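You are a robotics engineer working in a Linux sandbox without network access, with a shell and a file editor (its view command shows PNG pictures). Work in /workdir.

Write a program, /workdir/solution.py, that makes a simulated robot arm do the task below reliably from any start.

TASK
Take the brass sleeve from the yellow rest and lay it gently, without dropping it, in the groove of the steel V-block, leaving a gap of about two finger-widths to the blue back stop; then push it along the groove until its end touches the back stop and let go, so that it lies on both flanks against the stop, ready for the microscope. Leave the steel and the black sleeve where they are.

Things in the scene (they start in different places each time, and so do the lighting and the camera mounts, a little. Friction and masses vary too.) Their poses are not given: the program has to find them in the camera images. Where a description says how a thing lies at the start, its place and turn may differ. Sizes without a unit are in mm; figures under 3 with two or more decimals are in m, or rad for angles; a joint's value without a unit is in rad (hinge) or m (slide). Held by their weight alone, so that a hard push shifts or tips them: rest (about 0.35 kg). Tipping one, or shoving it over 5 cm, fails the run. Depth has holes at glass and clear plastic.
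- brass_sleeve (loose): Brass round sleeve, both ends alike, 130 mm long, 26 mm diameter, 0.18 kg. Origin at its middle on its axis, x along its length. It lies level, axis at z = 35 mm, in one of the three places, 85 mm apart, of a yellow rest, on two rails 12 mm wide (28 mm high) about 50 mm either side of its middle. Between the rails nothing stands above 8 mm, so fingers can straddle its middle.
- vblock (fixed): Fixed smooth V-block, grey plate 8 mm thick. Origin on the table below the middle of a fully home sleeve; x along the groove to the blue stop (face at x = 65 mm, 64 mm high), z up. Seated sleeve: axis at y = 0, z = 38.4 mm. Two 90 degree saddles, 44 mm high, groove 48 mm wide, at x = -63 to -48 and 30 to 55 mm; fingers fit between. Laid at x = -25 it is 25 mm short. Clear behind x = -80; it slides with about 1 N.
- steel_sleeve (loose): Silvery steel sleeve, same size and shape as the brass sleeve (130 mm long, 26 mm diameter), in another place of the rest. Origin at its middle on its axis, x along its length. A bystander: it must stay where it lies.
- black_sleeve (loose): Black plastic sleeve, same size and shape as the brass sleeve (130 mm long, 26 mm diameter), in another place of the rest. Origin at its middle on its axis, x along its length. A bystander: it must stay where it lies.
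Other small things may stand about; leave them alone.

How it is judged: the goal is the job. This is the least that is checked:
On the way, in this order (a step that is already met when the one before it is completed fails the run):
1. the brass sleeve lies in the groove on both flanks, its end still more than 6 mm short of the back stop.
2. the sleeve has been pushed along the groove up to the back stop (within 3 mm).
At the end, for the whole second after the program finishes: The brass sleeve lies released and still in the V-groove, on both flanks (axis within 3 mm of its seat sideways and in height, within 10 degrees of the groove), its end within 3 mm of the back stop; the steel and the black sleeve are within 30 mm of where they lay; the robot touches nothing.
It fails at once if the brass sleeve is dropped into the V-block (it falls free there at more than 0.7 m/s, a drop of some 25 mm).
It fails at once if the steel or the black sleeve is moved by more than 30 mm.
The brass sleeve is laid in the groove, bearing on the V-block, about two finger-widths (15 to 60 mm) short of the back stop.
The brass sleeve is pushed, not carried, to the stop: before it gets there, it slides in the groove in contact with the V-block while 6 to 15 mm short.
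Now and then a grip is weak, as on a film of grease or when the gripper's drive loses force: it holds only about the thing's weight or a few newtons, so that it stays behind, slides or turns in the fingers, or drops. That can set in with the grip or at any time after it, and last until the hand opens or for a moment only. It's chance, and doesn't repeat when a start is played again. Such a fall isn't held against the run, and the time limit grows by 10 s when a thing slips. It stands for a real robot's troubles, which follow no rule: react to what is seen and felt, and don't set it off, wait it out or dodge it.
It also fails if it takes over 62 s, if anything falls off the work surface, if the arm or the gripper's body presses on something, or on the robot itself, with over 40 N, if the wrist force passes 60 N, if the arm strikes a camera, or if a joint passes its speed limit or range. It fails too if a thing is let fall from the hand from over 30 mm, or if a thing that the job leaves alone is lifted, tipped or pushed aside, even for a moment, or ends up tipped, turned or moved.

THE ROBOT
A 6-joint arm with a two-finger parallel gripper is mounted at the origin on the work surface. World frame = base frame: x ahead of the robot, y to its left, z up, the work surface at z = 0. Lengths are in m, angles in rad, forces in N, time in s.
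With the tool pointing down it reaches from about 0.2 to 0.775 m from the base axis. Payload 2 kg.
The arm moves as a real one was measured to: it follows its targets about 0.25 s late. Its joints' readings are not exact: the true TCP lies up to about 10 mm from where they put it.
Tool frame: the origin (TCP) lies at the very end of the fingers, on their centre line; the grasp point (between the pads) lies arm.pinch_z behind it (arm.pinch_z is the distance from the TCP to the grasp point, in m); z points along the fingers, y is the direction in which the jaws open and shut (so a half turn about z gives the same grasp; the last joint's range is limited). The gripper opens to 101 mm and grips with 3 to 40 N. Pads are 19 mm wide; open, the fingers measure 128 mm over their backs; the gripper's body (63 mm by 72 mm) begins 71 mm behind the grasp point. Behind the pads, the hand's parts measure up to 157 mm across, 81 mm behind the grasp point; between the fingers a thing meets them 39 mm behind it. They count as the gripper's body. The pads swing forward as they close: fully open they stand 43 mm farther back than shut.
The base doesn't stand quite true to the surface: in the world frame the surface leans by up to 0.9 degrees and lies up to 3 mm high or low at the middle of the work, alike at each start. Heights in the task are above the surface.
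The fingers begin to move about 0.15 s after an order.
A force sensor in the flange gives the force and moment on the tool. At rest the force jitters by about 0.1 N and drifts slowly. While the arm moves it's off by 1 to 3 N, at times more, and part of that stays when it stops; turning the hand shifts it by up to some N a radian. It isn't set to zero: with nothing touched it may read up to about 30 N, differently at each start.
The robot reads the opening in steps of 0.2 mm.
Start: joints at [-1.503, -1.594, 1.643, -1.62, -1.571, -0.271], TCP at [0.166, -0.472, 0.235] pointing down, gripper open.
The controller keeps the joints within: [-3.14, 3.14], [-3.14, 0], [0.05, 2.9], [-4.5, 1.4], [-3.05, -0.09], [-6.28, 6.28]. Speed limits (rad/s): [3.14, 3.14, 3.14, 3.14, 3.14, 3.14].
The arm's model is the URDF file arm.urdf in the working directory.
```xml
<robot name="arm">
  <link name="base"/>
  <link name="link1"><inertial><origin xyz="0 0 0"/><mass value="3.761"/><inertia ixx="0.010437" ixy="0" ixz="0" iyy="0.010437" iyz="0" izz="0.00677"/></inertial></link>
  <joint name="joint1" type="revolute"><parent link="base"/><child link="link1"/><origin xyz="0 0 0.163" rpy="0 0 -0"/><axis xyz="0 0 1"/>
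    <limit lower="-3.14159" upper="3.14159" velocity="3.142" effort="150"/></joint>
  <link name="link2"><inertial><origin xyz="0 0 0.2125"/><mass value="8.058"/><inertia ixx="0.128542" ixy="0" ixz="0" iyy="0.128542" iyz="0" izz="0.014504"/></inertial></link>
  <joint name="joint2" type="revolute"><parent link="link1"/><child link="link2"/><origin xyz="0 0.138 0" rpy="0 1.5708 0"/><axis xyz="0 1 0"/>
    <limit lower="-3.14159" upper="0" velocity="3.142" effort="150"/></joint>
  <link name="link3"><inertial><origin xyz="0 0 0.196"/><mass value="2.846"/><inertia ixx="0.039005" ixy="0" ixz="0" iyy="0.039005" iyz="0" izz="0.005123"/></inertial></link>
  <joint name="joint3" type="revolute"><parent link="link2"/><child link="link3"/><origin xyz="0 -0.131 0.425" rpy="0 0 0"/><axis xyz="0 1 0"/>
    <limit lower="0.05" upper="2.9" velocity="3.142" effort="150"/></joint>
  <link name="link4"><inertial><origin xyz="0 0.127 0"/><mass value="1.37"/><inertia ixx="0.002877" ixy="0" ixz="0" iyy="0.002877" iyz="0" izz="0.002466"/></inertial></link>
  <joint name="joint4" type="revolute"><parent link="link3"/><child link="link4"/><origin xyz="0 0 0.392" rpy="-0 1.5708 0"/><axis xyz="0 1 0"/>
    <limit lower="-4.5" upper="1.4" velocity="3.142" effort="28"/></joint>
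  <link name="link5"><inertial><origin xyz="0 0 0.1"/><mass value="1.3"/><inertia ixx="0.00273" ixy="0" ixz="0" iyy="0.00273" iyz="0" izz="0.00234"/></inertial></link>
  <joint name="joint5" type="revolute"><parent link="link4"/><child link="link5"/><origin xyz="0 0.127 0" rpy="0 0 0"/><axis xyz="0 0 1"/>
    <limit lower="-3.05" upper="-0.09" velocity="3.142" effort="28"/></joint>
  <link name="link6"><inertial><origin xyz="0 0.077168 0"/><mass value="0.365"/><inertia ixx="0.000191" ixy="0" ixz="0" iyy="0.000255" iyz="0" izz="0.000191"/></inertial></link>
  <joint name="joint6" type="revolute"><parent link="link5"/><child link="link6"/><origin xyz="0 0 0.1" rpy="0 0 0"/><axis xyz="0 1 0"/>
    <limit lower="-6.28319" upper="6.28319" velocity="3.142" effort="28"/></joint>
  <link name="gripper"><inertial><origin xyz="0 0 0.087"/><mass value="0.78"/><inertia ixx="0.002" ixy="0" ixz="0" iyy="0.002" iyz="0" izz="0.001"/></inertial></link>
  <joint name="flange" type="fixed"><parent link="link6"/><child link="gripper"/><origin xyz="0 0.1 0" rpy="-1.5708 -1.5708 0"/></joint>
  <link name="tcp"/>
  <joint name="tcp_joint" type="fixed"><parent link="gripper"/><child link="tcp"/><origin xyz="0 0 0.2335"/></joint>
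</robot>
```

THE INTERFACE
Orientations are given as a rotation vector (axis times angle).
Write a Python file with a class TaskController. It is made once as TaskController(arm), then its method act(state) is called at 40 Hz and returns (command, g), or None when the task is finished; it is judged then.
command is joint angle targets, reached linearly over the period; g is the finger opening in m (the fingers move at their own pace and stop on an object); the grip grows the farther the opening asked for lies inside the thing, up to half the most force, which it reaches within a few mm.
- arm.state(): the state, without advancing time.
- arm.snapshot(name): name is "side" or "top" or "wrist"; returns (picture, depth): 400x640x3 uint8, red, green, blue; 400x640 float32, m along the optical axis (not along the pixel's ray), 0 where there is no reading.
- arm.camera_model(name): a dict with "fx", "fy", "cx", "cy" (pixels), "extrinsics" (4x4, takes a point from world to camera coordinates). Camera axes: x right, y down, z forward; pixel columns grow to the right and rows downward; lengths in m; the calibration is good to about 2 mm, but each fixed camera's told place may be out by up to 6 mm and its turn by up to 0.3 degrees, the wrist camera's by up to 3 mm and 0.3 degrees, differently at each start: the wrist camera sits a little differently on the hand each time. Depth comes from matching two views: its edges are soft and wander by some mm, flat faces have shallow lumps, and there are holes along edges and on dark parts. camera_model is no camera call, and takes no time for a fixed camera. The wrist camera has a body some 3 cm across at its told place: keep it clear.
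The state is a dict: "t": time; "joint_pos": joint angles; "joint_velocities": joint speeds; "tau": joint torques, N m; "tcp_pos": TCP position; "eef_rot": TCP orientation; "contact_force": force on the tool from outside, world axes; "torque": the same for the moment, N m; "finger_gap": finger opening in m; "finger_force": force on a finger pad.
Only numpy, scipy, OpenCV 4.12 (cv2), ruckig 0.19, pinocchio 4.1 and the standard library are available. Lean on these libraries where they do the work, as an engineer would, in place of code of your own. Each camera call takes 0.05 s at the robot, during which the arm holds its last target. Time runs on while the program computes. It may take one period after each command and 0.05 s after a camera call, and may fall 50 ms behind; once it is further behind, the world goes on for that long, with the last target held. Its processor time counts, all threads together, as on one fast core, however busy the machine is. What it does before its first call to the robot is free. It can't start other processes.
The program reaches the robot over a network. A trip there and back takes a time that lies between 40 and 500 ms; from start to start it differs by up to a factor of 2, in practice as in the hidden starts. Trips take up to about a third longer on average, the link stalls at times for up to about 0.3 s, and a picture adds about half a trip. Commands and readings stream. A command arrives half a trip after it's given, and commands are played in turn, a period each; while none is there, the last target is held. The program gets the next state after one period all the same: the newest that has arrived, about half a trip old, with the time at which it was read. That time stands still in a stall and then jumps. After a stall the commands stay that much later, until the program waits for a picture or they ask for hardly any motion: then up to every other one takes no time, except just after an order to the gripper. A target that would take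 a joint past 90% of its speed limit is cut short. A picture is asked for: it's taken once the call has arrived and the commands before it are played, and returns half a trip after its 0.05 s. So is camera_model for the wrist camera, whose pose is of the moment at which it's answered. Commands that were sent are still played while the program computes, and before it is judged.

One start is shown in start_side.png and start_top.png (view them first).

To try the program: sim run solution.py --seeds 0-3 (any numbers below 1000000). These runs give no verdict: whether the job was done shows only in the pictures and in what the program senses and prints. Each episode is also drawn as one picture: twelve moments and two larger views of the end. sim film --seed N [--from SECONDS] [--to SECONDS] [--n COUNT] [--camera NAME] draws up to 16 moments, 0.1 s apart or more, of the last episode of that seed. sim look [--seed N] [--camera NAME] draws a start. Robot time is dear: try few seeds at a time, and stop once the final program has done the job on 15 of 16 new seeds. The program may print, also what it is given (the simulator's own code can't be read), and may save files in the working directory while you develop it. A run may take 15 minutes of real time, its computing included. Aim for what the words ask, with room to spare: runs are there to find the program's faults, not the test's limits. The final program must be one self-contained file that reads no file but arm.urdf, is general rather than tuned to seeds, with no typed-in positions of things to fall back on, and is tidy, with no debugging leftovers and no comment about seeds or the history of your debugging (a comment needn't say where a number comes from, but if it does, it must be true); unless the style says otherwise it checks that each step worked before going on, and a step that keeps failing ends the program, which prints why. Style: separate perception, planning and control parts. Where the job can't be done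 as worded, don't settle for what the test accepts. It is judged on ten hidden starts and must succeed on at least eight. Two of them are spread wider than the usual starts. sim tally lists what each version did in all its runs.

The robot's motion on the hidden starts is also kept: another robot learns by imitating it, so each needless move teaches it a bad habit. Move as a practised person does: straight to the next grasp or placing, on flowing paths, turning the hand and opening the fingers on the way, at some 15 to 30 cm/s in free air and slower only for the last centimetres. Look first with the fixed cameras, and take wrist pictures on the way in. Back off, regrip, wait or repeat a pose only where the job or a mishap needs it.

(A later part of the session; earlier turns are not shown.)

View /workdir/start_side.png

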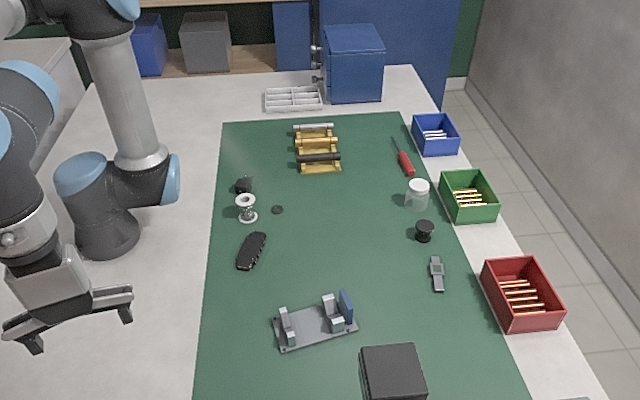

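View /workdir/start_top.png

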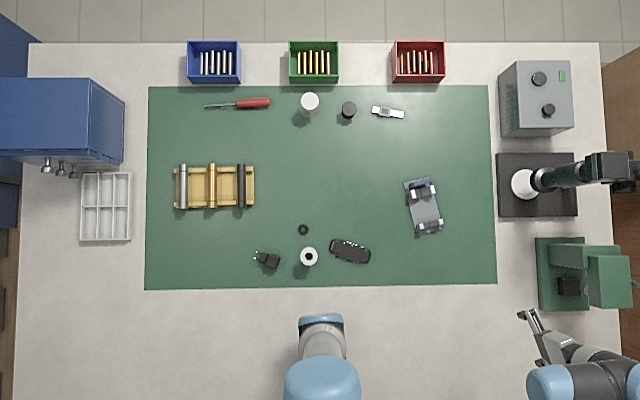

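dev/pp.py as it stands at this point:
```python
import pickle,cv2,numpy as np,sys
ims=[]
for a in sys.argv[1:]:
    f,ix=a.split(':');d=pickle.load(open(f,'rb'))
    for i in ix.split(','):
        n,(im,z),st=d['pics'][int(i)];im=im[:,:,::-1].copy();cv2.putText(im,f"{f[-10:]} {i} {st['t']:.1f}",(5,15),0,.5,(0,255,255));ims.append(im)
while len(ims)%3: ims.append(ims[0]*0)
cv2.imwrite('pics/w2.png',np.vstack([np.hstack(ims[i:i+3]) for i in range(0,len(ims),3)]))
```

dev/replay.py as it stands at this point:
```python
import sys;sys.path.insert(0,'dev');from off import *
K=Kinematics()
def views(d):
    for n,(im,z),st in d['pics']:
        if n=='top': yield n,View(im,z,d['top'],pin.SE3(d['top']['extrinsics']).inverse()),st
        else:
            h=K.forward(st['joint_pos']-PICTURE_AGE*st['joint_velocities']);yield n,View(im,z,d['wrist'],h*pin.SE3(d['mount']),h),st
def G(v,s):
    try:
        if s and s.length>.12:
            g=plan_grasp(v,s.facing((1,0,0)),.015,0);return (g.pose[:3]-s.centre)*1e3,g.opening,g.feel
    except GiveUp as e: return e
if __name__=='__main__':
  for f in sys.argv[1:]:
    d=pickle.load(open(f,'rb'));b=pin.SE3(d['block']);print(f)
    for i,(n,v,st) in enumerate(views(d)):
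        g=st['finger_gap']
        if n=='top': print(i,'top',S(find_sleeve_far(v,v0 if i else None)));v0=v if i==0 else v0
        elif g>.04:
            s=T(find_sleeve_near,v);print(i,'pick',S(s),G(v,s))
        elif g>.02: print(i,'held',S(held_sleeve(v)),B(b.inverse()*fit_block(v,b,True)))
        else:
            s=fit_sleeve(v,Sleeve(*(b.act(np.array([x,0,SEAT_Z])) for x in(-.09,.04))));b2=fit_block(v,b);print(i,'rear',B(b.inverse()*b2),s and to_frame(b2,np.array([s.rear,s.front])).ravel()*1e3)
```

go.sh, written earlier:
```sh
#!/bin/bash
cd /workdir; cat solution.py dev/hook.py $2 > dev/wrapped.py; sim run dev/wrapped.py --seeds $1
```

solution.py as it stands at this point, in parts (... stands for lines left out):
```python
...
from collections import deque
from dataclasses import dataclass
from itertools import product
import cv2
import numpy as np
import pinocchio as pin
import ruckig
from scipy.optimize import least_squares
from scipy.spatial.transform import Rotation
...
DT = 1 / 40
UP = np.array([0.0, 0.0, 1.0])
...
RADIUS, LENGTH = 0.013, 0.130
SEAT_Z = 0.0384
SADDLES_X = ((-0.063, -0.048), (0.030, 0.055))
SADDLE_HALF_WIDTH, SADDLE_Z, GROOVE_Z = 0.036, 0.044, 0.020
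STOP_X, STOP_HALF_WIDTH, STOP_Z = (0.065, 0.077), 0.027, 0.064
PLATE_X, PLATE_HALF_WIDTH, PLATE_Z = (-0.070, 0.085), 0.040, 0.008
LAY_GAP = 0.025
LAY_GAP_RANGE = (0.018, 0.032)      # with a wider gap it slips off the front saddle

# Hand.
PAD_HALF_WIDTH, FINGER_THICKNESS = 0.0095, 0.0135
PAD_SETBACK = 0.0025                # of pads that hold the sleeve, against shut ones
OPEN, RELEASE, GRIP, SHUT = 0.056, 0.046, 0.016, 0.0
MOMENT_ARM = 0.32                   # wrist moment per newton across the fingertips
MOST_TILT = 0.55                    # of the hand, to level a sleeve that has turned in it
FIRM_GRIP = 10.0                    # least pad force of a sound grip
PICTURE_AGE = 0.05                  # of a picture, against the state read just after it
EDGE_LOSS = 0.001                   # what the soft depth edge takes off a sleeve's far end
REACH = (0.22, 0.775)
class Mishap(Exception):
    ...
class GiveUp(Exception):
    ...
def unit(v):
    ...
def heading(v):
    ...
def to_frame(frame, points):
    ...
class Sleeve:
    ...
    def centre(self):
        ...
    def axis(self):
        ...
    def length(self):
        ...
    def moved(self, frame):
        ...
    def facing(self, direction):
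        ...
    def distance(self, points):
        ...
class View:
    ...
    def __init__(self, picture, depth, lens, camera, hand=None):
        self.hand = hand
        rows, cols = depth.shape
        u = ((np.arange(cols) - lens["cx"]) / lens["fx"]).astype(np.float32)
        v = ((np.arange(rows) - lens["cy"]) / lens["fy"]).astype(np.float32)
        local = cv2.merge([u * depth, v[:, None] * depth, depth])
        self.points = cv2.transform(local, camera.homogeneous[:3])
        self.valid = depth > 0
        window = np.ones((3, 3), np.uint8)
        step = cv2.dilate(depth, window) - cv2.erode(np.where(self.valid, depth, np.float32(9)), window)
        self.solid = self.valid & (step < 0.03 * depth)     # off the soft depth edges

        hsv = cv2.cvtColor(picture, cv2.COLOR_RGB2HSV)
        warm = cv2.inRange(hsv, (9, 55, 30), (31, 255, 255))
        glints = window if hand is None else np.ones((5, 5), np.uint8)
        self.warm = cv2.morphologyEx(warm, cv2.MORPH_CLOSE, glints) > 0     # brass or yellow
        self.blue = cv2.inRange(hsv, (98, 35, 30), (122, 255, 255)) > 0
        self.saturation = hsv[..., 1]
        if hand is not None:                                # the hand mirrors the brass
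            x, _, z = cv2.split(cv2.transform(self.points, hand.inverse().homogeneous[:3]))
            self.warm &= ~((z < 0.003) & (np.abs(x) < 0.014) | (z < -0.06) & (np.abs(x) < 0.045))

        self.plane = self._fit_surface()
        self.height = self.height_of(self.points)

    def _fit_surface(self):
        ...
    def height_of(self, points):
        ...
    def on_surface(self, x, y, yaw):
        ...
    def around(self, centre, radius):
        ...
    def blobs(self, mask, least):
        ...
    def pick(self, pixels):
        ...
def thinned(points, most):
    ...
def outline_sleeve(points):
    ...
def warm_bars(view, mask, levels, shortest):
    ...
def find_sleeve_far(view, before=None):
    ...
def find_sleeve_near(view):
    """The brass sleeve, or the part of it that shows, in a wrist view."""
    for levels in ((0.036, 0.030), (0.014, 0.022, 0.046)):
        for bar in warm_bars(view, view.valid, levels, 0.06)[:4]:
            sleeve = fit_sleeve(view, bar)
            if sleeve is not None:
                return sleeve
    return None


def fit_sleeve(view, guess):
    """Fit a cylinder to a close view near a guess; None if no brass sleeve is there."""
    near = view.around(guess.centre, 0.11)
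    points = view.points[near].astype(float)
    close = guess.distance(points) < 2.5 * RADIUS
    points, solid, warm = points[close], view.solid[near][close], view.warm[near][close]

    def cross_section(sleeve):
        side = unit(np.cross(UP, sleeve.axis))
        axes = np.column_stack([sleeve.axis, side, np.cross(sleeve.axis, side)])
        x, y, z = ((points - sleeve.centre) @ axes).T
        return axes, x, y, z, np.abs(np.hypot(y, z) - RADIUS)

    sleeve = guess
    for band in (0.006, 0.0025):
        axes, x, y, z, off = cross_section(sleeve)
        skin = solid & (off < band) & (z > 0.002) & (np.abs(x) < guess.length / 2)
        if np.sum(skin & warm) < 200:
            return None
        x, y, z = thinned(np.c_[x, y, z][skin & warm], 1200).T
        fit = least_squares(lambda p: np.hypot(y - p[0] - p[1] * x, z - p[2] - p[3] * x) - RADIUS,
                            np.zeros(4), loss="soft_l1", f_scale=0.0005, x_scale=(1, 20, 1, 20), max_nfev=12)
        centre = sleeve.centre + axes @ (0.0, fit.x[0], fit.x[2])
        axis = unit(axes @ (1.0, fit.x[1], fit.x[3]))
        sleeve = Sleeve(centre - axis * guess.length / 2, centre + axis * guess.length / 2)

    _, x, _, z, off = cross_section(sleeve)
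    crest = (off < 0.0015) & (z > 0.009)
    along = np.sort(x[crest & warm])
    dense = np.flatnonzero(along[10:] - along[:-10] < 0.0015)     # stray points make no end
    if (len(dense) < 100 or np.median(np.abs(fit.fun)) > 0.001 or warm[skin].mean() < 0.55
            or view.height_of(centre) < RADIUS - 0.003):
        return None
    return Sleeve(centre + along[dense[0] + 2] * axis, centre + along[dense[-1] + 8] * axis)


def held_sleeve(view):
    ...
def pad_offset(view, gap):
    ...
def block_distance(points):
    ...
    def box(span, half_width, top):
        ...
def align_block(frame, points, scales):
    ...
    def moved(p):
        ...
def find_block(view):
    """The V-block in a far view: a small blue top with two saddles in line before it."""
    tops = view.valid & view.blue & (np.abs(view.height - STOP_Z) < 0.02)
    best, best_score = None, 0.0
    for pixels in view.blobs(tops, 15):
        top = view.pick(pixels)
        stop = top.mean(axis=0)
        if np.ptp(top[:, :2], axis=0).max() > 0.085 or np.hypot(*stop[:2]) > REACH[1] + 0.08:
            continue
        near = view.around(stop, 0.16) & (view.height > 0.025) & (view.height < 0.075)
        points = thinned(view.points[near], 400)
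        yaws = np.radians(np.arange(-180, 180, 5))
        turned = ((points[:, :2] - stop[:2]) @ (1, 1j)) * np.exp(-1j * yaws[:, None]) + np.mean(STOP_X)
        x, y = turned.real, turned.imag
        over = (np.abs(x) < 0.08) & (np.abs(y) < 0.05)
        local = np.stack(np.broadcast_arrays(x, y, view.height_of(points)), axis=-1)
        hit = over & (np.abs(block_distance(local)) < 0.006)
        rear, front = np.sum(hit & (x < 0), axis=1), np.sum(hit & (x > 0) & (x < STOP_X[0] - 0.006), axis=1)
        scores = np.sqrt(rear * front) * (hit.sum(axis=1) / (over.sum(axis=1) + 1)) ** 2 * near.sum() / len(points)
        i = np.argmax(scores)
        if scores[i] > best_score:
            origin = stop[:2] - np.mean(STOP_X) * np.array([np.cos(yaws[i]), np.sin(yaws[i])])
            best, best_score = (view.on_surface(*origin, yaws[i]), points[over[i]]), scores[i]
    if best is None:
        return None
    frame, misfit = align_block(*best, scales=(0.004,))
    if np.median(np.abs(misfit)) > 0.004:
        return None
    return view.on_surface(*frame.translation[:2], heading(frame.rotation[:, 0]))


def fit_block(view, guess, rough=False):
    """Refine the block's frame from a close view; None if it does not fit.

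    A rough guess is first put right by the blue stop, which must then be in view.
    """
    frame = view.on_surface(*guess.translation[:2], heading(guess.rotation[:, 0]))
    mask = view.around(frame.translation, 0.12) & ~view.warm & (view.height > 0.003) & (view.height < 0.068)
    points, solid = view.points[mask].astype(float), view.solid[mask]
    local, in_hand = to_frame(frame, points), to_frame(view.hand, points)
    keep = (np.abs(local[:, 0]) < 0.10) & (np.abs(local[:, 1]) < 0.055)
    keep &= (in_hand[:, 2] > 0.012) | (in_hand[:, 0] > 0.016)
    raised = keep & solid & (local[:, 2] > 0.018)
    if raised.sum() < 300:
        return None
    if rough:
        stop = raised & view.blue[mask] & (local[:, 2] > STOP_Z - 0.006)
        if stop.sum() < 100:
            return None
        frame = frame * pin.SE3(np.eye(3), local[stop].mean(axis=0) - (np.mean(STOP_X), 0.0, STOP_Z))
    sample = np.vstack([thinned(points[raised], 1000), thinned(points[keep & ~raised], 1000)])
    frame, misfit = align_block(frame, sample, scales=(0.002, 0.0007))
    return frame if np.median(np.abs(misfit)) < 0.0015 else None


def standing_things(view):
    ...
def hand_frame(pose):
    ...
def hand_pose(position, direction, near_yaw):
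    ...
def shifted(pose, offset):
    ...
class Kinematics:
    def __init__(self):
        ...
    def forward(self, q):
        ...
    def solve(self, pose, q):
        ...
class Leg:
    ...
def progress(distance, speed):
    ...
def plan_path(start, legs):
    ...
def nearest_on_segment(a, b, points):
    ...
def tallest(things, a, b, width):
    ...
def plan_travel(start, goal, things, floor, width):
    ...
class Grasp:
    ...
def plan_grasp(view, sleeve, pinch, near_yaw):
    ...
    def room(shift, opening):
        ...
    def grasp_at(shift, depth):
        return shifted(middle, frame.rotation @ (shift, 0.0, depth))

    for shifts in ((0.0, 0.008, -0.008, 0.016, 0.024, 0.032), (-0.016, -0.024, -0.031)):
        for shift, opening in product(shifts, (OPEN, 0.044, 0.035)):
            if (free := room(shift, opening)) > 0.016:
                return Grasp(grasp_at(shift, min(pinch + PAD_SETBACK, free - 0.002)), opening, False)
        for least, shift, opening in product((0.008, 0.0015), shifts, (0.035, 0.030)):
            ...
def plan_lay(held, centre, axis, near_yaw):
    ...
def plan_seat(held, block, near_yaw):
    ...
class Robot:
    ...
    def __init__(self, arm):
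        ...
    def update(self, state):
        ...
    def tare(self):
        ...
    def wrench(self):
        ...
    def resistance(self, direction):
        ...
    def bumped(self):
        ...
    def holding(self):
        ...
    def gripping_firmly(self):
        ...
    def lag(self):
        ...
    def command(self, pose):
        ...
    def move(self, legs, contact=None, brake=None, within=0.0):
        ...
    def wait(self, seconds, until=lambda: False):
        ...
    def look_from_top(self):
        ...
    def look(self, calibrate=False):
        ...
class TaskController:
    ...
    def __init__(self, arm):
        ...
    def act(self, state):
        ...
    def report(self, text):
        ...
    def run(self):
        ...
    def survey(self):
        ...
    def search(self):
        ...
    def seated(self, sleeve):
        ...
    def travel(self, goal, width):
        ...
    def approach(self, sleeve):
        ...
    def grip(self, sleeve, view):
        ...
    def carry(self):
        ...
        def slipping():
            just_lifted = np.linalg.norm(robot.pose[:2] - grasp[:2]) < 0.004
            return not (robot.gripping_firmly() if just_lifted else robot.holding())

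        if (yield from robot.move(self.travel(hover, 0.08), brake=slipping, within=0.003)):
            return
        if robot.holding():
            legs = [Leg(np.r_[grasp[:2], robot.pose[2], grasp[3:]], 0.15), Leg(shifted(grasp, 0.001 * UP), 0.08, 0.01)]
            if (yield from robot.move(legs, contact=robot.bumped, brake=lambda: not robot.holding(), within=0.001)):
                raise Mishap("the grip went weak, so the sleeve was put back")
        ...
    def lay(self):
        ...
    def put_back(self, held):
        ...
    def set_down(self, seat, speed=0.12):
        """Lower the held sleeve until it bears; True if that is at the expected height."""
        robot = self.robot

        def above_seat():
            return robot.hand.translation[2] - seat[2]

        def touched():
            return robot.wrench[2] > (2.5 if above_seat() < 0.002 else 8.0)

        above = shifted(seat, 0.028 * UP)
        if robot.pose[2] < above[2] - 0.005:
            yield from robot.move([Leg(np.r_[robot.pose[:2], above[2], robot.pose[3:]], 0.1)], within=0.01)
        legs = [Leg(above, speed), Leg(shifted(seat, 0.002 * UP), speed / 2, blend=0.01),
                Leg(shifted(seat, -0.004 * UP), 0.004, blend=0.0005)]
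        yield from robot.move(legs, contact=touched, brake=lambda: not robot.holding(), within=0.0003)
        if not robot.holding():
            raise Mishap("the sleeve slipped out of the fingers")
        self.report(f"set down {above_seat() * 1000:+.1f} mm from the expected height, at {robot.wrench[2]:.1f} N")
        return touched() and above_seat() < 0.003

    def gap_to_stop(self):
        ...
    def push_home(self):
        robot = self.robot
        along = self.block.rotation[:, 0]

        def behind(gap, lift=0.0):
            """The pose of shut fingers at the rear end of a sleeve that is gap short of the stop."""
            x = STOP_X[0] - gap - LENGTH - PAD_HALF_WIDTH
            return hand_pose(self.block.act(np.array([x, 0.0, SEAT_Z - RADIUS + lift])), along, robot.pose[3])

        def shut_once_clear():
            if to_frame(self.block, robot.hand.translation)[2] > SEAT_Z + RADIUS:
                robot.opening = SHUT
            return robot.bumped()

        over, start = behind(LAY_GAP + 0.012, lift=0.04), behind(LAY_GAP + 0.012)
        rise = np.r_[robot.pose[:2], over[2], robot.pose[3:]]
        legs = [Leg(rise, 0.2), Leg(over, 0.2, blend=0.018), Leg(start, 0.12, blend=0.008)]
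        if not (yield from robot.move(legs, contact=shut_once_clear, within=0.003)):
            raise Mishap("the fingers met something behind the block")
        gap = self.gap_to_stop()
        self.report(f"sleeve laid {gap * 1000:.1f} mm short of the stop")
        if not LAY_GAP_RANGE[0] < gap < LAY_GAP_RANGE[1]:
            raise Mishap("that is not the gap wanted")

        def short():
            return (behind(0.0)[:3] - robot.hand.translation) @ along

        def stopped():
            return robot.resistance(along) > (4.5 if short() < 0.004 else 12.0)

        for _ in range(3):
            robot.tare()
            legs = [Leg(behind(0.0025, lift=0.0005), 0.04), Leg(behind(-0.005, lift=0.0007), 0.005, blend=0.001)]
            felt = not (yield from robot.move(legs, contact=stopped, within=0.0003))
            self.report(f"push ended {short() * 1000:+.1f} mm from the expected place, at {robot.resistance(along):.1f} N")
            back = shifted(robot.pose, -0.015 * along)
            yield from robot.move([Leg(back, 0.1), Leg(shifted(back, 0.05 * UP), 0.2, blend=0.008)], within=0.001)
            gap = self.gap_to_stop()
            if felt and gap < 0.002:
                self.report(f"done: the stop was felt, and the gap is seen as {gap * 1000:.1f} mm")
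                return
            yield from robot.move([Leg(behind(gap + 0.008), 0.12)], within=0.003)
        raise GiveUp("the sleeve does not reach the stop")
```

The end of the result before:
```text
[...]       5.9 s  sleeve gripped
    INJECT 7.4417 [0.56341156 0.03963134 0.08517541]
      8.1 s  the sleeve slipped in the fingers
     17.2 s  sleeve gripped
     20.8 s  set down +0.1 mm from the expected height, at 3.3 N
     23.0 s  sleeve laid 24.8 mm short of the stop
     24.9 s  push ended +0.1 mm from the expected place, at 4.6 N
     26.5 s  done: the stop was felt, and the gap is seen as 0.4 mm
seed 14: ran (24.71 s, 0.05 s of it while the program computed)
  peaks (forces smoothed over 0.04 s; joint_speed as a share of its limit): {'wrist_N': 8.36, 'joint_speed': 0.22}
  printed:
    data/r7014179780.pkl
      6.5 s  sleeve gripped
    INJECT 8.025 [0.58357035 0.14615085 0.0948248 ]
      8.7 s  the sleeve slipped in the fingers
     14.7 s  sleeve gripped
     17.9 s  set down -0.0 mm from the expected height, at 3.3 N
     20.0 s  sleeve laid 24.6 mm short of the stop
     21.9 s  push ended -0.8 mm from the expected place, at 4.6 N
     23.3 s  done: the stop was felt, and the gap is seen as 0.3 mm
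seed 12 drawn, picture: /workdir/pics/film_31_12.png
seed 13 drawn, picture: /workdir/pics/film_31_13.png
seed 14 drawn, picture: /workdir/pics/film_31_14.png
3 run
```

```bash
cd /workdir; (cat dev/inj.py; echo FRAC=0.05) > dev/i.py; dev/go.sh 4-5 dev/i.py;  (cat dev/inj.py; echo FRAC=0.8) > dev/i.py; dev/go.sh 15-16 dev/i.py
cat > dev/inj2.py <<'E'
_pg=plan_grasp;_n=[0]
def plan_grasp(view,sleeve,pinch,yaw):
    g=_pg(view,sleeve,pinch,yaw);_n[0]+=1
    if _n[0]==1:
        c=sleeve.centre+SH*sleeve.axis; p=g.pose.copy();p[4]+=PI;p[:3]=c+.0175*hand_frame(p).rotation[:,2];g.pose=p
    return g
E
for c in "17 0 0.35" "18 -0.025 0" "19 0 -0.65"; do set -- $c; (cat dev/inj2.py; echo "SH=$2;PI=$3") > dev/i.py; dev/go.sh $1 dev/i.py; done
```

```text
seed 4: ran (11.25 s)
  peaks (forces smoothed over 0.04 s; joint_speed as a share of its limit): {'wrist_N': 5.77, 'joint_speed': 0.21}
  printed:
    data/r7133386445.pkl
      5.9 s  sleeve gripped
    INJECT 6.7167 [0.59269398 0.20371335 0.07436668]
      7.4 s  the sleeve slipped in the fingers
      9.9 s  giving up: there is no room for the fingers beside the sleeve
seed 5: ran (23.14 s)
  peaks (forces smoothed over 0.04 s; joint_speed as a share of its limit): {'wrist_N': 9.66, 'joint_speed': 0.27}
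  printed:
    data/r7133191761.pkl
      5.5 s  sleeve gripped
    INJECT 6.3 [0.42935501 0.25320309 0.07510564]
      6.7 s  the sleeve slipped in the fingers
     11.9 s  sleeve gripped
     16.3 s  set down -0.3 mm from the expected height, at 3.1 N
     18.6 s  sleeve laid 24.6 mm short of the stop
     20.5 s  push ended -0.4 mm from the expected place, at 5.2 N
     21.8 s  done: the stop was felt, and the gap is seen as -0.2 mm
seed 4 drawn, picture: /workdir/pics/film_33_4.png
seed 5 drawn, picture: /workdir/pics/film_33_5.png
2 run
seed 15: ran (20.91 s)
  peaks (forces smoothed over 0.04 s; joint_speed as a share of its limit): {'wrist_N': 12.19, 'joint_speed': 0.23}
  printed:
    data/r7219711639.pkl
      5.7 s  sleeve gripped
    INJECT 7.4833 [ 0.52867381 -0.12437235  0.08644428]
      7.9 s  the sleeve slipped in the fingers
     11.2 s  sleeve gripped
     14.1 s  set down -0.7 mm from the expected height, at 2.9 N
     16.3 s  sleeve laid 24.7 mm short of the stop
     18.2 s  push ended -0.2 mm from the expected place, at 5.4 N
     19.6 s  done: the stop was felt, and the gap is seen as -0.0 mm
seed 16: ran (22.98 s, 0.05 s of it while the program computed)
  peaks (forces smoothed over 0.04 s; joint_speed as a share of its limit): {'wrist_N': 12.06, 'joint_speed': 0.24}
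  printed:
    data/r7219823003.pkl
      6.2 s  sleeve gripped
    INJECT 8.225 [ 0.51200151 -0.00446563  0.0882725 ]
      8.9 s  the sleeve slipped in the fingers
     13.1 s  sleeve gripped
     16.0 s  set down -0.5 mm from the expected height, at 3.2 N
     18.3 s  sleeve laid 25.1 mm short of the stop
     20.2 s  push ended -0.3 mm from the expected place, at 5.0 N
     21.6 s  done: the stop was felt, and the gap is seen as -0.5 mm
seed 15 drawn, picture: /workdir/pics/film_35_15.png
seed 16 drawn, picture: /workdir/pics/film_35_16.png
2 run
seed 17: ran (18.07 s)
  peaks (forces smoothed over 0.04 s; joint_speed as a share of its limit): {'wrist_N': 9.64, 'joint_speed': 0.38}
  printed:
    data/r7311469319.pkl
      6.5 s  sleeve gripped
     11.3 s  set down -0.7 mm from the expected height, at 2.9 N
     13.5 s  sleeve laid 25.7 mm short of the stop
     15.4 s  push ended -0.3 mm from the expected place, at 5.1 N
     16.8 s  done: the stop was felt, and the gap is seen as 0.0 mm
seed 17 drawn, picture: /workdir/pics/film_36_17.png
1 run
seed 18: ran (30.67 s)
  peaks (forces smoothed over 0.04 s; joint_speed as a share of its limit): {'wrist_N': 10.41, 'joint_speed': 0.23}
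  printed:
    data/r7383105571.pkl
      6.3 s  sleeve gripped
     14.7 s  set down +0.5 mm from the expected height, at 3.6 N
     14.7 s  the sleeve had shifted in the fingers, so it was put back
     18.8 s  sleeve gripped
     23.8 s  set down -0.2 mm from the expected height, at 3.1 N
     26.1 s  sleeve laid 25.0 mm short of the stop
     27.9 s  push ended -0.4 mm from the expected place, at 4.9 N
     29.3 s  done: the stop was felt, and the gap is seen as -0.4 mm
seed 18 drawn, picture: /workdir/pics/film_37_18.png
1 run
seed 19: ran (28.51 s, 0.05 s of it while the program computed)
  peaks (forces smoothed over 0.04 s; joint_speed as a share of its limit): {'wrist_N': 10.36, 'joint_speed': 0.62}
  printed:
    data/r7487484358.pkl
      6.6 s  sleeve gripped
     14.2 s  set down +1.9 mm from the expected height, at 5.6 N
     14.2 s  the sleeve had shifted in the fingers, so it was put back
     17.7 s  sleeve gripped
     21.8 s  set down -0.3 mm from the expected height, at 2.7 N
     23.9 s  sleeve laid 24.4 mm short of the stop
     25.8 s  push ended -0.3 mm from the expected place, at 5.1 N
     27.1 s  done: the stop was felt, and the gap is seen as -0.4 mm
seed 19 drawn, picture: /workdir/pics/film_38_19.png
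1 run
```

```bash
cd /workdir; python3 dev/pp.py data/r7133386445.pkl:2,3,-1 data/r7133191761.pkl:2,3,-4 data/r7219711639.pkl:2,3 data/r7219823003.pkl:2; OMP_NUM_THREADS=1 python3 dev/replay.py data/r7133*.pkl | sed 's/np.float64//g;s/array//g'; sim tally | tail -12
```

View /workdir/pics/w2.png

```text
data/r7133191761.pkl
0 top (([419.46, 268.35,  33.82]), (-12.67), (-0.67), (127.0))
[find_sleeve_near 55]1 pick (([423.37, 276.18,  39.23]), (-11.59), (0.94), (128.7)) (([  0.28,  -0.06, -17.5 ]), 0.056, False)
[find_sleeve_near 42]2 pick (([470.65, 218.14,  45.09]), (-5.11), (13.07), (79.0)) None
[find_sleeve_near 40]3 pick (([449.1 , 221.28,  38.67]), (-4.9), (12.99), (126.5)) (([35.01, -3.  , -9.79]), 0.056, False)
[find_sleeve_near 45]4 pick (([447.15, 221.45,  38.73]), (-4.95), (12.94), (128.7)) (([35.  , -3.03, -9.82]), 0.056, False)
[find_sleeve_near 47]5 pick (([447.54, 221.36,  38.89]), (-4.86), (13.01), (129.2)) (([35.01, -2.97, -9.78]), 0.056, False)
6 held (([-32.33,   0.3 , -16.6 ]), (-0.81), (-0.62), (130.0)) (([ 0.3 , -0.53, -0.8 ]), (-0.5))
7 rear (([-0.75,  0.57, -0.33]), (0.03)) [-88.64   0.01  38.17   7.63  -0.04  38.16]
8 rear (([-0.,  0., -0.]), (0.0)) [-63.83   0.19  38.07  39.52   0.06  38.26]
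data/r7133386445.pkl
0 top (([585.07, 212.26,  38.26]), (3.78), (1.11), (125.2))
[find_sleeve_near 65]1 pick (([591.49, 221.54,  40.06]), (4.44), (1.19), (129.0)) (([  0.36,   0.03, -17.5 ]), 0.056, False)
[find_sleeve_near 51]2 pick (([593.88,  99.05,  40.34]), (-1.53), (1.3), (125.5)) there is no room for the fingers beside the sleeve
[find_sleeve_near 47]3 pick (([593.13, 100.03,  39.26]), (-1.69), (1.12), (129.0)) there is no room for the fingers beside the sleeve
[find_sleeve_near 46]4 pick (([593.67,  99.72,  39.71]), (-1.72), (1.14), (128.1)) there is no room for the fingers beside the sleeve
version 2, dev/probe.py: 2 runs, on seeds 1-2; peak wrist force 32 N, highest fall 0 mm, largest shift of a thing to be left alone 7 mm
version 3, dev/wrapped.py: 3 runs, on seeds 1-3; peak wrist force 13 N, highest fall 0 mm, largest shift of a thing to be left alone 1 mm
version 4, dev/wrapped.py: 8 runs, on seeds 4-11; peak wrist force 65 N, highest fall 0 mm, largest shift of a thing to be left alone 3 mm
version 5, dev/wrapped.py: 2 runs, on seeds 4,9; peak wrist force 10 N, highest fall 0 mm, largest shift of a thing to be left alone 0 mm
version 6, dev/wrapped.py: 3 runs, on seeds 12-14; peak wrist force 7 N, highest fall 74 mm, largest shift of a thing to be left alone 59 mm
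version 7, dev/wrapped.py: 3 runs, on seeds 12-14; peak wrist force 15 N, highest fall 74 mm, largest shift of a thing to be left alone 62 mm
version 8, dev/wrapped.py: 2 runs, on seeds 4-5; peak wrist force 10 N, highest fall 17 mm, largest shift of a thing to be left alone 3 mm
version 9, dev/wrapped.py: 2 runs, on seeds 15-16; peak wrist force 12 N, highest fall 32 mm, largest shift of a thing to be left alone 0 mm
version 10, dev/wrapped.py: 1 runs, on seeds 17; peak wrist force 10 N, highest fall 0 mm, largest shift of a thing to be left alone 0 mm
version 11, dev/wrapped.py: 1 runs, on seeds 18; peak wrist force 10 N, highest fall 0 mm, largest shift of a thing to be left alone 0 mm
version 12, dev/wrapped.py: 1 runs, on seeds 19; peak wrist force 10 N, highest fall 0 mm, largest shift of a thing to be left alone 2 mm
The program as it stands hasn't run.
```

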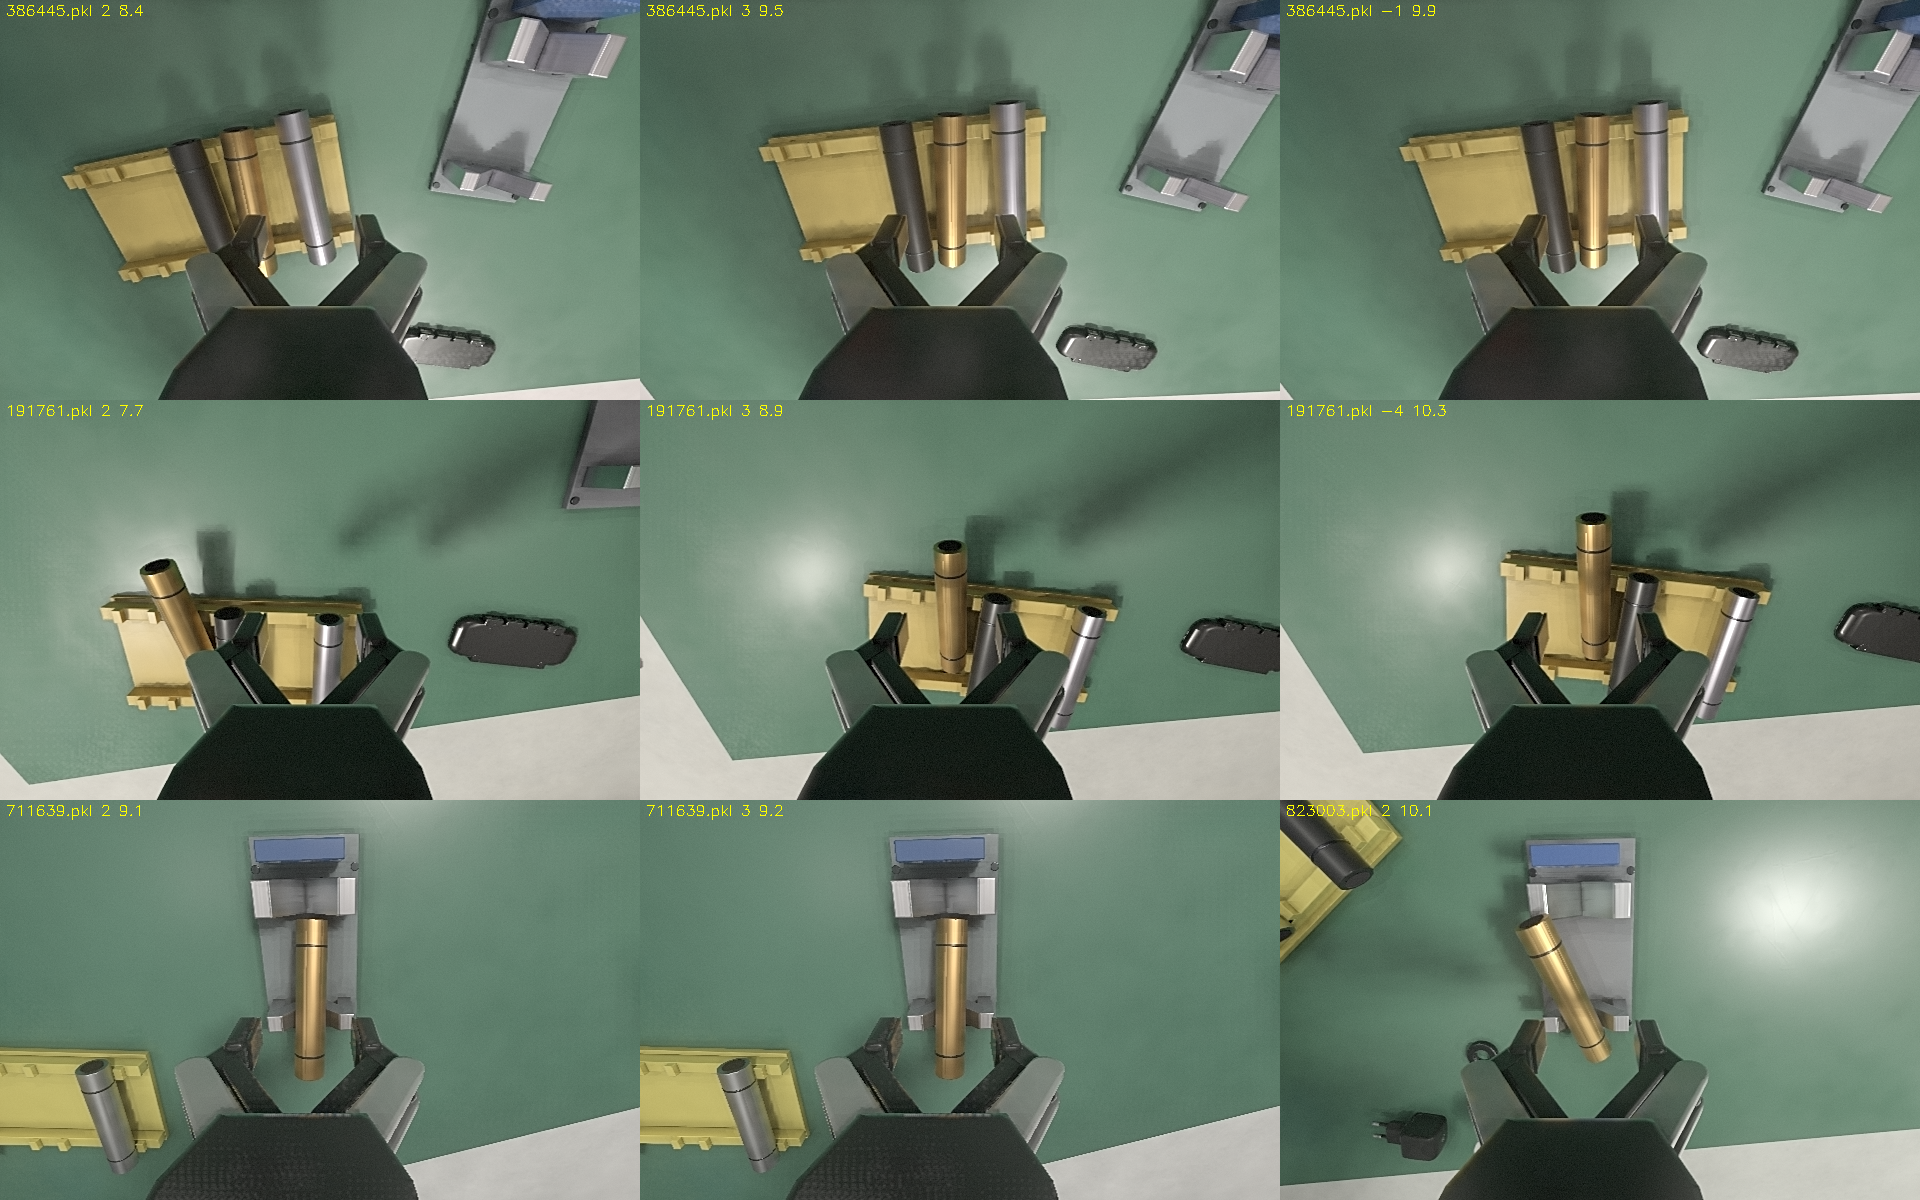

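```bash
cd /workdir; cat > dev/stress.py <<'E'
import sys;sys.path.insert(0,'dev');from replay import *
fs=sorted(glob.glob('data/r*.pkl')+glob.glob('data/old/*.pkl'));seen=set();D=[]
for f in fs:
    d=pickle.load(open(f,'rb'));k=round(d['top']['extrinsics'][0,3],5)
    if k not in seen: seen.add(k);D.append(d)
print(len(D))
def res(d):
    b=pin.SE3(d['block']);o=[]
    for i,(n,v,st) in enumerate(views(d)):
        g=st['finger_gap']
        if i==0: s=find_sleeve_far(v);k=find_block(v);o+=[('far',s and s.centre,.008),('blk',k and k.translation,.006)]
        elif n=='top':pass
        elif g>.04: s=find_sleeve_near(v);o+=[('near',s and s.centre,.002)]
        elif g>.02: s=held_sleeve(v);k=fit_block(v,b,True);o+=[('held',s and s.centre,.0015),('fitb',k and k.translation,.0015)]
        else: s=fit_sleeve(v,Sleeve(*(b.act(np.array([x,0,SEAT_Z])) for x in(-.09,.04))));o+=[('rear',s and s.rear,.001)]
    return o
import collections
for d in D: d['pics']=d['pics'][:4];d['ref']=res(d)
for gain in([.55]*3,[1.35]*3,[1.1,1,.87],[.9,1,1.12],[1,1.07,1]):
    bad=collections.Counter()
    for d in D:
        e=dict(d);e['pics']=[(n,(np.clip(im*np.array(gain),0,255).astype('uint8'),z),st) for n,(im,z),st in d['pics']]
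        for (n,a,t),(_,b,_) in zip(d['ref'],res(e)):
            if a is not None and (b is None or np.linalg.norm(a-b)>t): bad[n+('-none' if b is None else '-off%d'%(np.linalg.norm(a-b)*1e3))]+=1
    print(gain,dict(bad))
E
OMP_NUM_THREADS=1 python3 dev/stress.py; python3 dev/pp.py data/old/r6693106195.pkl:0,1,2 data/old/r6693613979.pkl:0,7,2 data/old/r6693332925.pkl:0,6,7
```

View /workdir/pics/w2.png

```text
19
[0.55, 0.55, 0.55] {}
[1.35, 1.35, 1.35] {}
[1.1, 1, 0.87] {'blk-none': 10, 'near-off147': 2, 'near-off182': 1}
[0.9, 1, 1.12] {'held-none': 1}
[1, 1.07, 1] {'blk-none': 1, 'held-none': 1}
```

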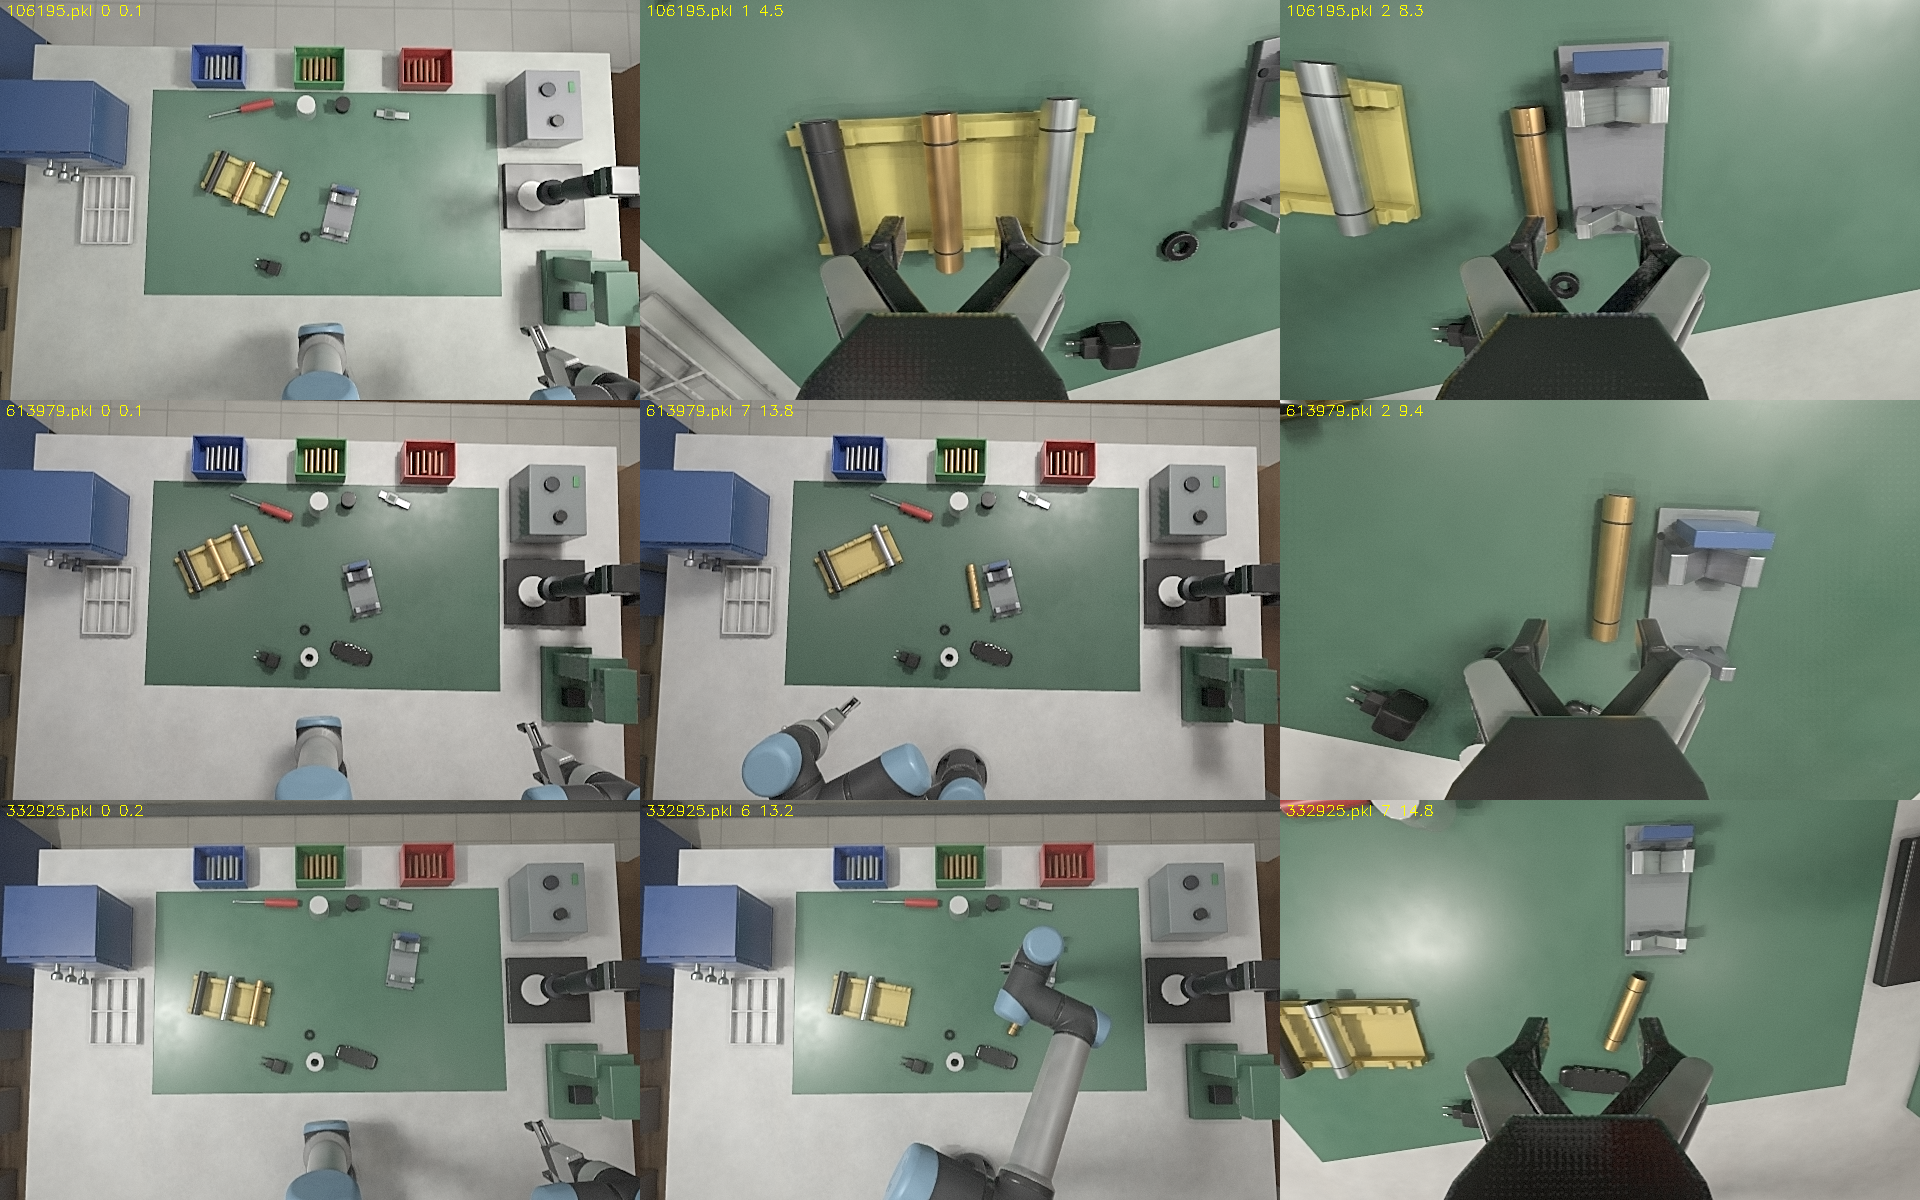

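```bash
cd /workdir; python3 - <<'E'
s=open('solution.py').read()
def rep(a,b):
    global s
    assert s.count(a)==1,a
    s=s.replace(a,b)
rep('''        self.blue = cv2.inRange(hsv, (98, 35, 30), (122, 255, 255)) > 0
''','')
rep('''    """The V-block in a far view: a small blue top with two saddles in line before it."""
    tops = view.valid & view.blue & (np.abs(view.height - STOP_Z) < 0.02)
''','''    """The V-block in a top view, by its shape: a small high stop with two saddles in line before it."""
    tops = view.valid & (view.height > STOP_Z - 0.012)
''')
rep('''        top = view.pick(pixels)
        stop = top.mean(axis=0)
        if np.ptp(top[:, :2], axis=0).max() > 0.085 or np.hypot(*stop[:2]) > REACH[1] + 0.08:
            continue
''','''        top = view.pick(pixels[::1 + len(pixels) // 500])
        stop = top.mean(axis=0)
        if (np.ptp(top[:, :2], axis=0).max() > 0.085 or np.hypot(*stop[:2]) > REACH[1] + 0.08
                or view.height_of(stop) > STOP_Z + 0.01):
            continue
''')
rep("first put right by the blue stop,","first put right by the top of the stop,")
rep("stop = raised & view.blue[mask] & (local[:, 2] > STOP_Z - 0.006)","stop = raised & (local[:, 0] > 0.05) & (np.abs(local[:, 2] - STOP_Z) < 0.005)")
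rep('''            sleeve = fit_sleeve(view, bar)
            if sleeve is not None:
                return sleeve
''','''            sleeve = fit_sleeve(view, bar)
            if sleeve is not None and is_brass(view, sleeve):
                return sleeve
''')
rep('''def fit_sleeve(view, guess):
    """Fit a cylinder to a close view near a guess; None if no brass sleeve is there."""''','''def is_brass(view, sleeve):
    """Brass is coloured all round; steel only where it mirrors the rest."""
    near = view.around(sleeve.centre, 0.04) & view.solid
    skin = np.abs(sleeve.distance(view.points[near]) - RADIUS) < 0.002
    return skin.any() and np.median(view.saturation[near][skin]) > 70


def fit_sleeve(view, guess):
    """Fit a cylinder to the warm-coloured points of a wrist view near a guess; None if there is none."""''')
rep('''    near = view.around(guess.centre, 0.11)
    points = view.points[near].astype(float)
    close = guess.distance(points) < 2.5 * RADIUS
    points, solid, warm = points[close], view.solid[near][close], view.warm[near][close]
''','''    near = view.around(guess.centre, 0.11) & view.warm
    points, solid = view.points[near].astype(float), view.solid[near]
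''')
rep("np.sum(skin & warm) < 200","skin.sum() < 200")
rep("[skin & warm]","[skin]")
rep('''    crest = (off < 0.0015) & (z > 0.009)
    along = np.sort(x[crest & warm])
''','''    along = np.sort(x[(off < 0.0015) & (z > 0.009)])
''')
rep('''    if (len(dense) < 100 or np.median(np.abs(fit.fun)) > 0.001 or warm[skin].mean() < 0.55
            or view.height_of(centre) < RADIUS - 0.003):
''','''    if len(dense) < 100 or np.median(np.abs(fit.fun)) > 0.001 or view.height_of(centre) < RADIUS - 0.003:
''')
rep("0.056, 0.046, 0.016, 0.0","0.056, 0.046, 0.018, 0.0")
rep('''        yield from robot.move(legs, contact=touched, brake=lambda: not robot.holding(), within=0.0003)
''','''        yield from robot.move(legs, contact=lambda: touched() or not robot.holding(), within=0.0003)
''')
rep("Leg(shifted(seat, -0.004 * UP)","Leg(shifted(seat, -0.003 * UP)")
rep("behind(-0.005, lift","behind(-0.003, lift")
rep('''            if (yield from robot.move(legs, contact=robot.bumped, brake=lambda: not robot.holding(), within=0.001)):
''','''            if (yield from robot.move(legs, contact=lambda: robot.bumped() or not robot.holding(), within=0.001)):
''')
rep('''            raise Mishap("the fingers met something behind the block")
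''','''            raise Mishap("the fingers met something behind the block")
        robot.opening = SHUT
        if not (yield from robot.wait(1.5, lambda: robot.state["finger_gap"] < 0.002)):
            raise Mishap("the fingers do not shut")
''')
rep("(0.035, 0.030))","(0.035, 0.029))")
open('solution.py','w').write(s)
E
OMP_NUM_THREADS=1 python3 dev/stress.py; cat > dev/sat.py <<'E'
import sys;sys.path.insert(0,'dev');from replay import *
import solution as so
seen=set();out=[]
for f in sorted(glob.glob('data/r*.pkl')+glob.glob('data/old/*.pkl')):
    d=pickle.load(open(f,'rb'));k=round(d['top']['extrinsics'][0,3],5)
    if k in seen: continue
    seen.add(k);d['pics']=d['pics'][:2];V=[v for n,v,s in views(d)]
    t=time.time();b=find_block(V[0]);t=time.time()-t;s=find_sleeve_near(V[1]);view=V[1]
    near = view.around(s.centre, 0.04) & view.solid
    skin = np.abs(s.distance(view.points[near]) - RADIUS) < 0.002
    print(round(t*1e3),B(pin.SE3(d['block']).inverse()*b),np.median(view.saturation[near][skin]))
E
OMP_NUM_THREADS=1 python3 dev/sat.py| sed 's/np.float64//g;s/array//g';  OMP_NUM_THREADS=1 python3 dev/replay.py data/r7133386445.pkl data/old/r6693106195.pkl| sed 's/np.float64//g;s/array//g' | head -14
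```

```text
19
[0.55, 0.55, 0.55] {}
[1.35, 1.35, 1.35] {}
[1.1, 1, 0.87] {'near-off198': 1}
[0.9, 1, 1.12] {'near-none': 1}
[1, 1.07, 1] {}
52 (([-7.99, 10.18, -4.9 ]), (-0.33)) 121.0
57 (([-6.33, -4.04,  3.65]), (-1.73)) 122.0
53 (([-0.31, -1.83, -1.95]), (-1.09)) 119.0
46 (([-10.38,  -0.97,  -2.3 ]), (0.36)) 125.0
55 (([ -3.89,  -6.21, -11.25]), (-2.71)) 126.0
56 (([-7.59, -6.5 , -4.97]), (-0.49)) 121.0
43 (([ -3.42,  -6.97, -10.29]), (0.59)) 114.0
46 (([-11.44,  -5.4 ,  -0.42]), (-2.85)) 122.0
53 (([-6.91, -6.4 , -5.81]), (-0.25)) 121.0
56 (([-0.36,  0.97, -4.76]), (-1.45)) 119.0
54 (([-13.14,  -6.37,   1.25]), (-1.9)) 119.0
51 (([ 0., -0., -0.]), (0.0)) 123.0
63 (([ 0.19, -0.29,  0.  ]), (0.29)) 116.0
50 (([-0.09,  0.04,  0.  ]), (-0.08)) 120.0
45 (([-8.87, -1.84, -2.29]), (-1.67)) 125.0
61 (([ -8.64, -11.45,  -9.39]), (-1.82)) 111.0
60 (([-12.78,   0.39,  -7.99]), (-1.54)) 120.0
52 (([ -4.51,  -0.81, -11.92]), (-1.71)) 120.0
59 (([-2.36,  0.5 , -6.94]), (-0.52)) 116.0
data/r7133386445.pkl
0 top (([585.07, 212.26,  38.26]), (3.78), (1.11), (125.2))
[find_sleeve_near 47]1 pick (([591.49, 221.54,  40.06]), (4.44), (1.19), (129.0)) (([  0.36,   0.03, -17.5 ]), 0.056, False)
[find_sleeve_near 46]2 pick (([593.88,  99.05,  40.34]), (-1.53), (1.3), (125.5)) there is no room for the fingers beside the sleeve
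[find_sleeve_near 44]3 pick (([593.13, 100.03,  39.26]), (-1.69), (1.12), (129.0)) there is no room for the fingers beside the sleeve
[find_sleeve_near 46]4 pick (([593.67,  99.72,  39.71]), (-1.72), (1.14), (128.1)) there is no room for the fingers beside the sleeve
data/old/r6693106195.pkl
0 top (([580.52, 239.8 ,  34.14]), (-23.28), (0.3), (124.3))
[find_sleeve_near 43]1 pick (([584.24, 245.48,  44.85]), (-21.19), (0.91), (128.3)) (([  0.26,  -0.1 , -17.5 ]), 0.056, False)
[find_sleeve_near 54]2 pick (([491.52,  31.77,  21.36]), (-11.27), (1.05), (127.4)) (([ 31.69,  -6.32, -16.62]), 0.029, True)
[find_sleeve_near 56]3 pick (([491.69,  32.72,  20.54]), (-11.35), (1.09), (128.8)) (([ 31.69,  -6.36, -16.62]), 0.029, True)
[find_sleeve_near 62]4 pick (([494.58,  33.15,  18.94]), (-11.17), (1.2), (128.6)) (([  0.28,  -0.06, -13.74]), 0.035, True)
[find_sleeve_near 60]5 pick (([494.21,  32.58,  19.27]), (-10.99), (1.23), (128.9)) (([  0.29,  -0.06, -13.66]), 0.035, True)
[find_sleeve_near 62]6 pick (([494.01,  32.63,  19.39]), (-11.08), (1.1), (128.7)) (([  0.25,  -0.05, -13.51]), 0.035, True)
```

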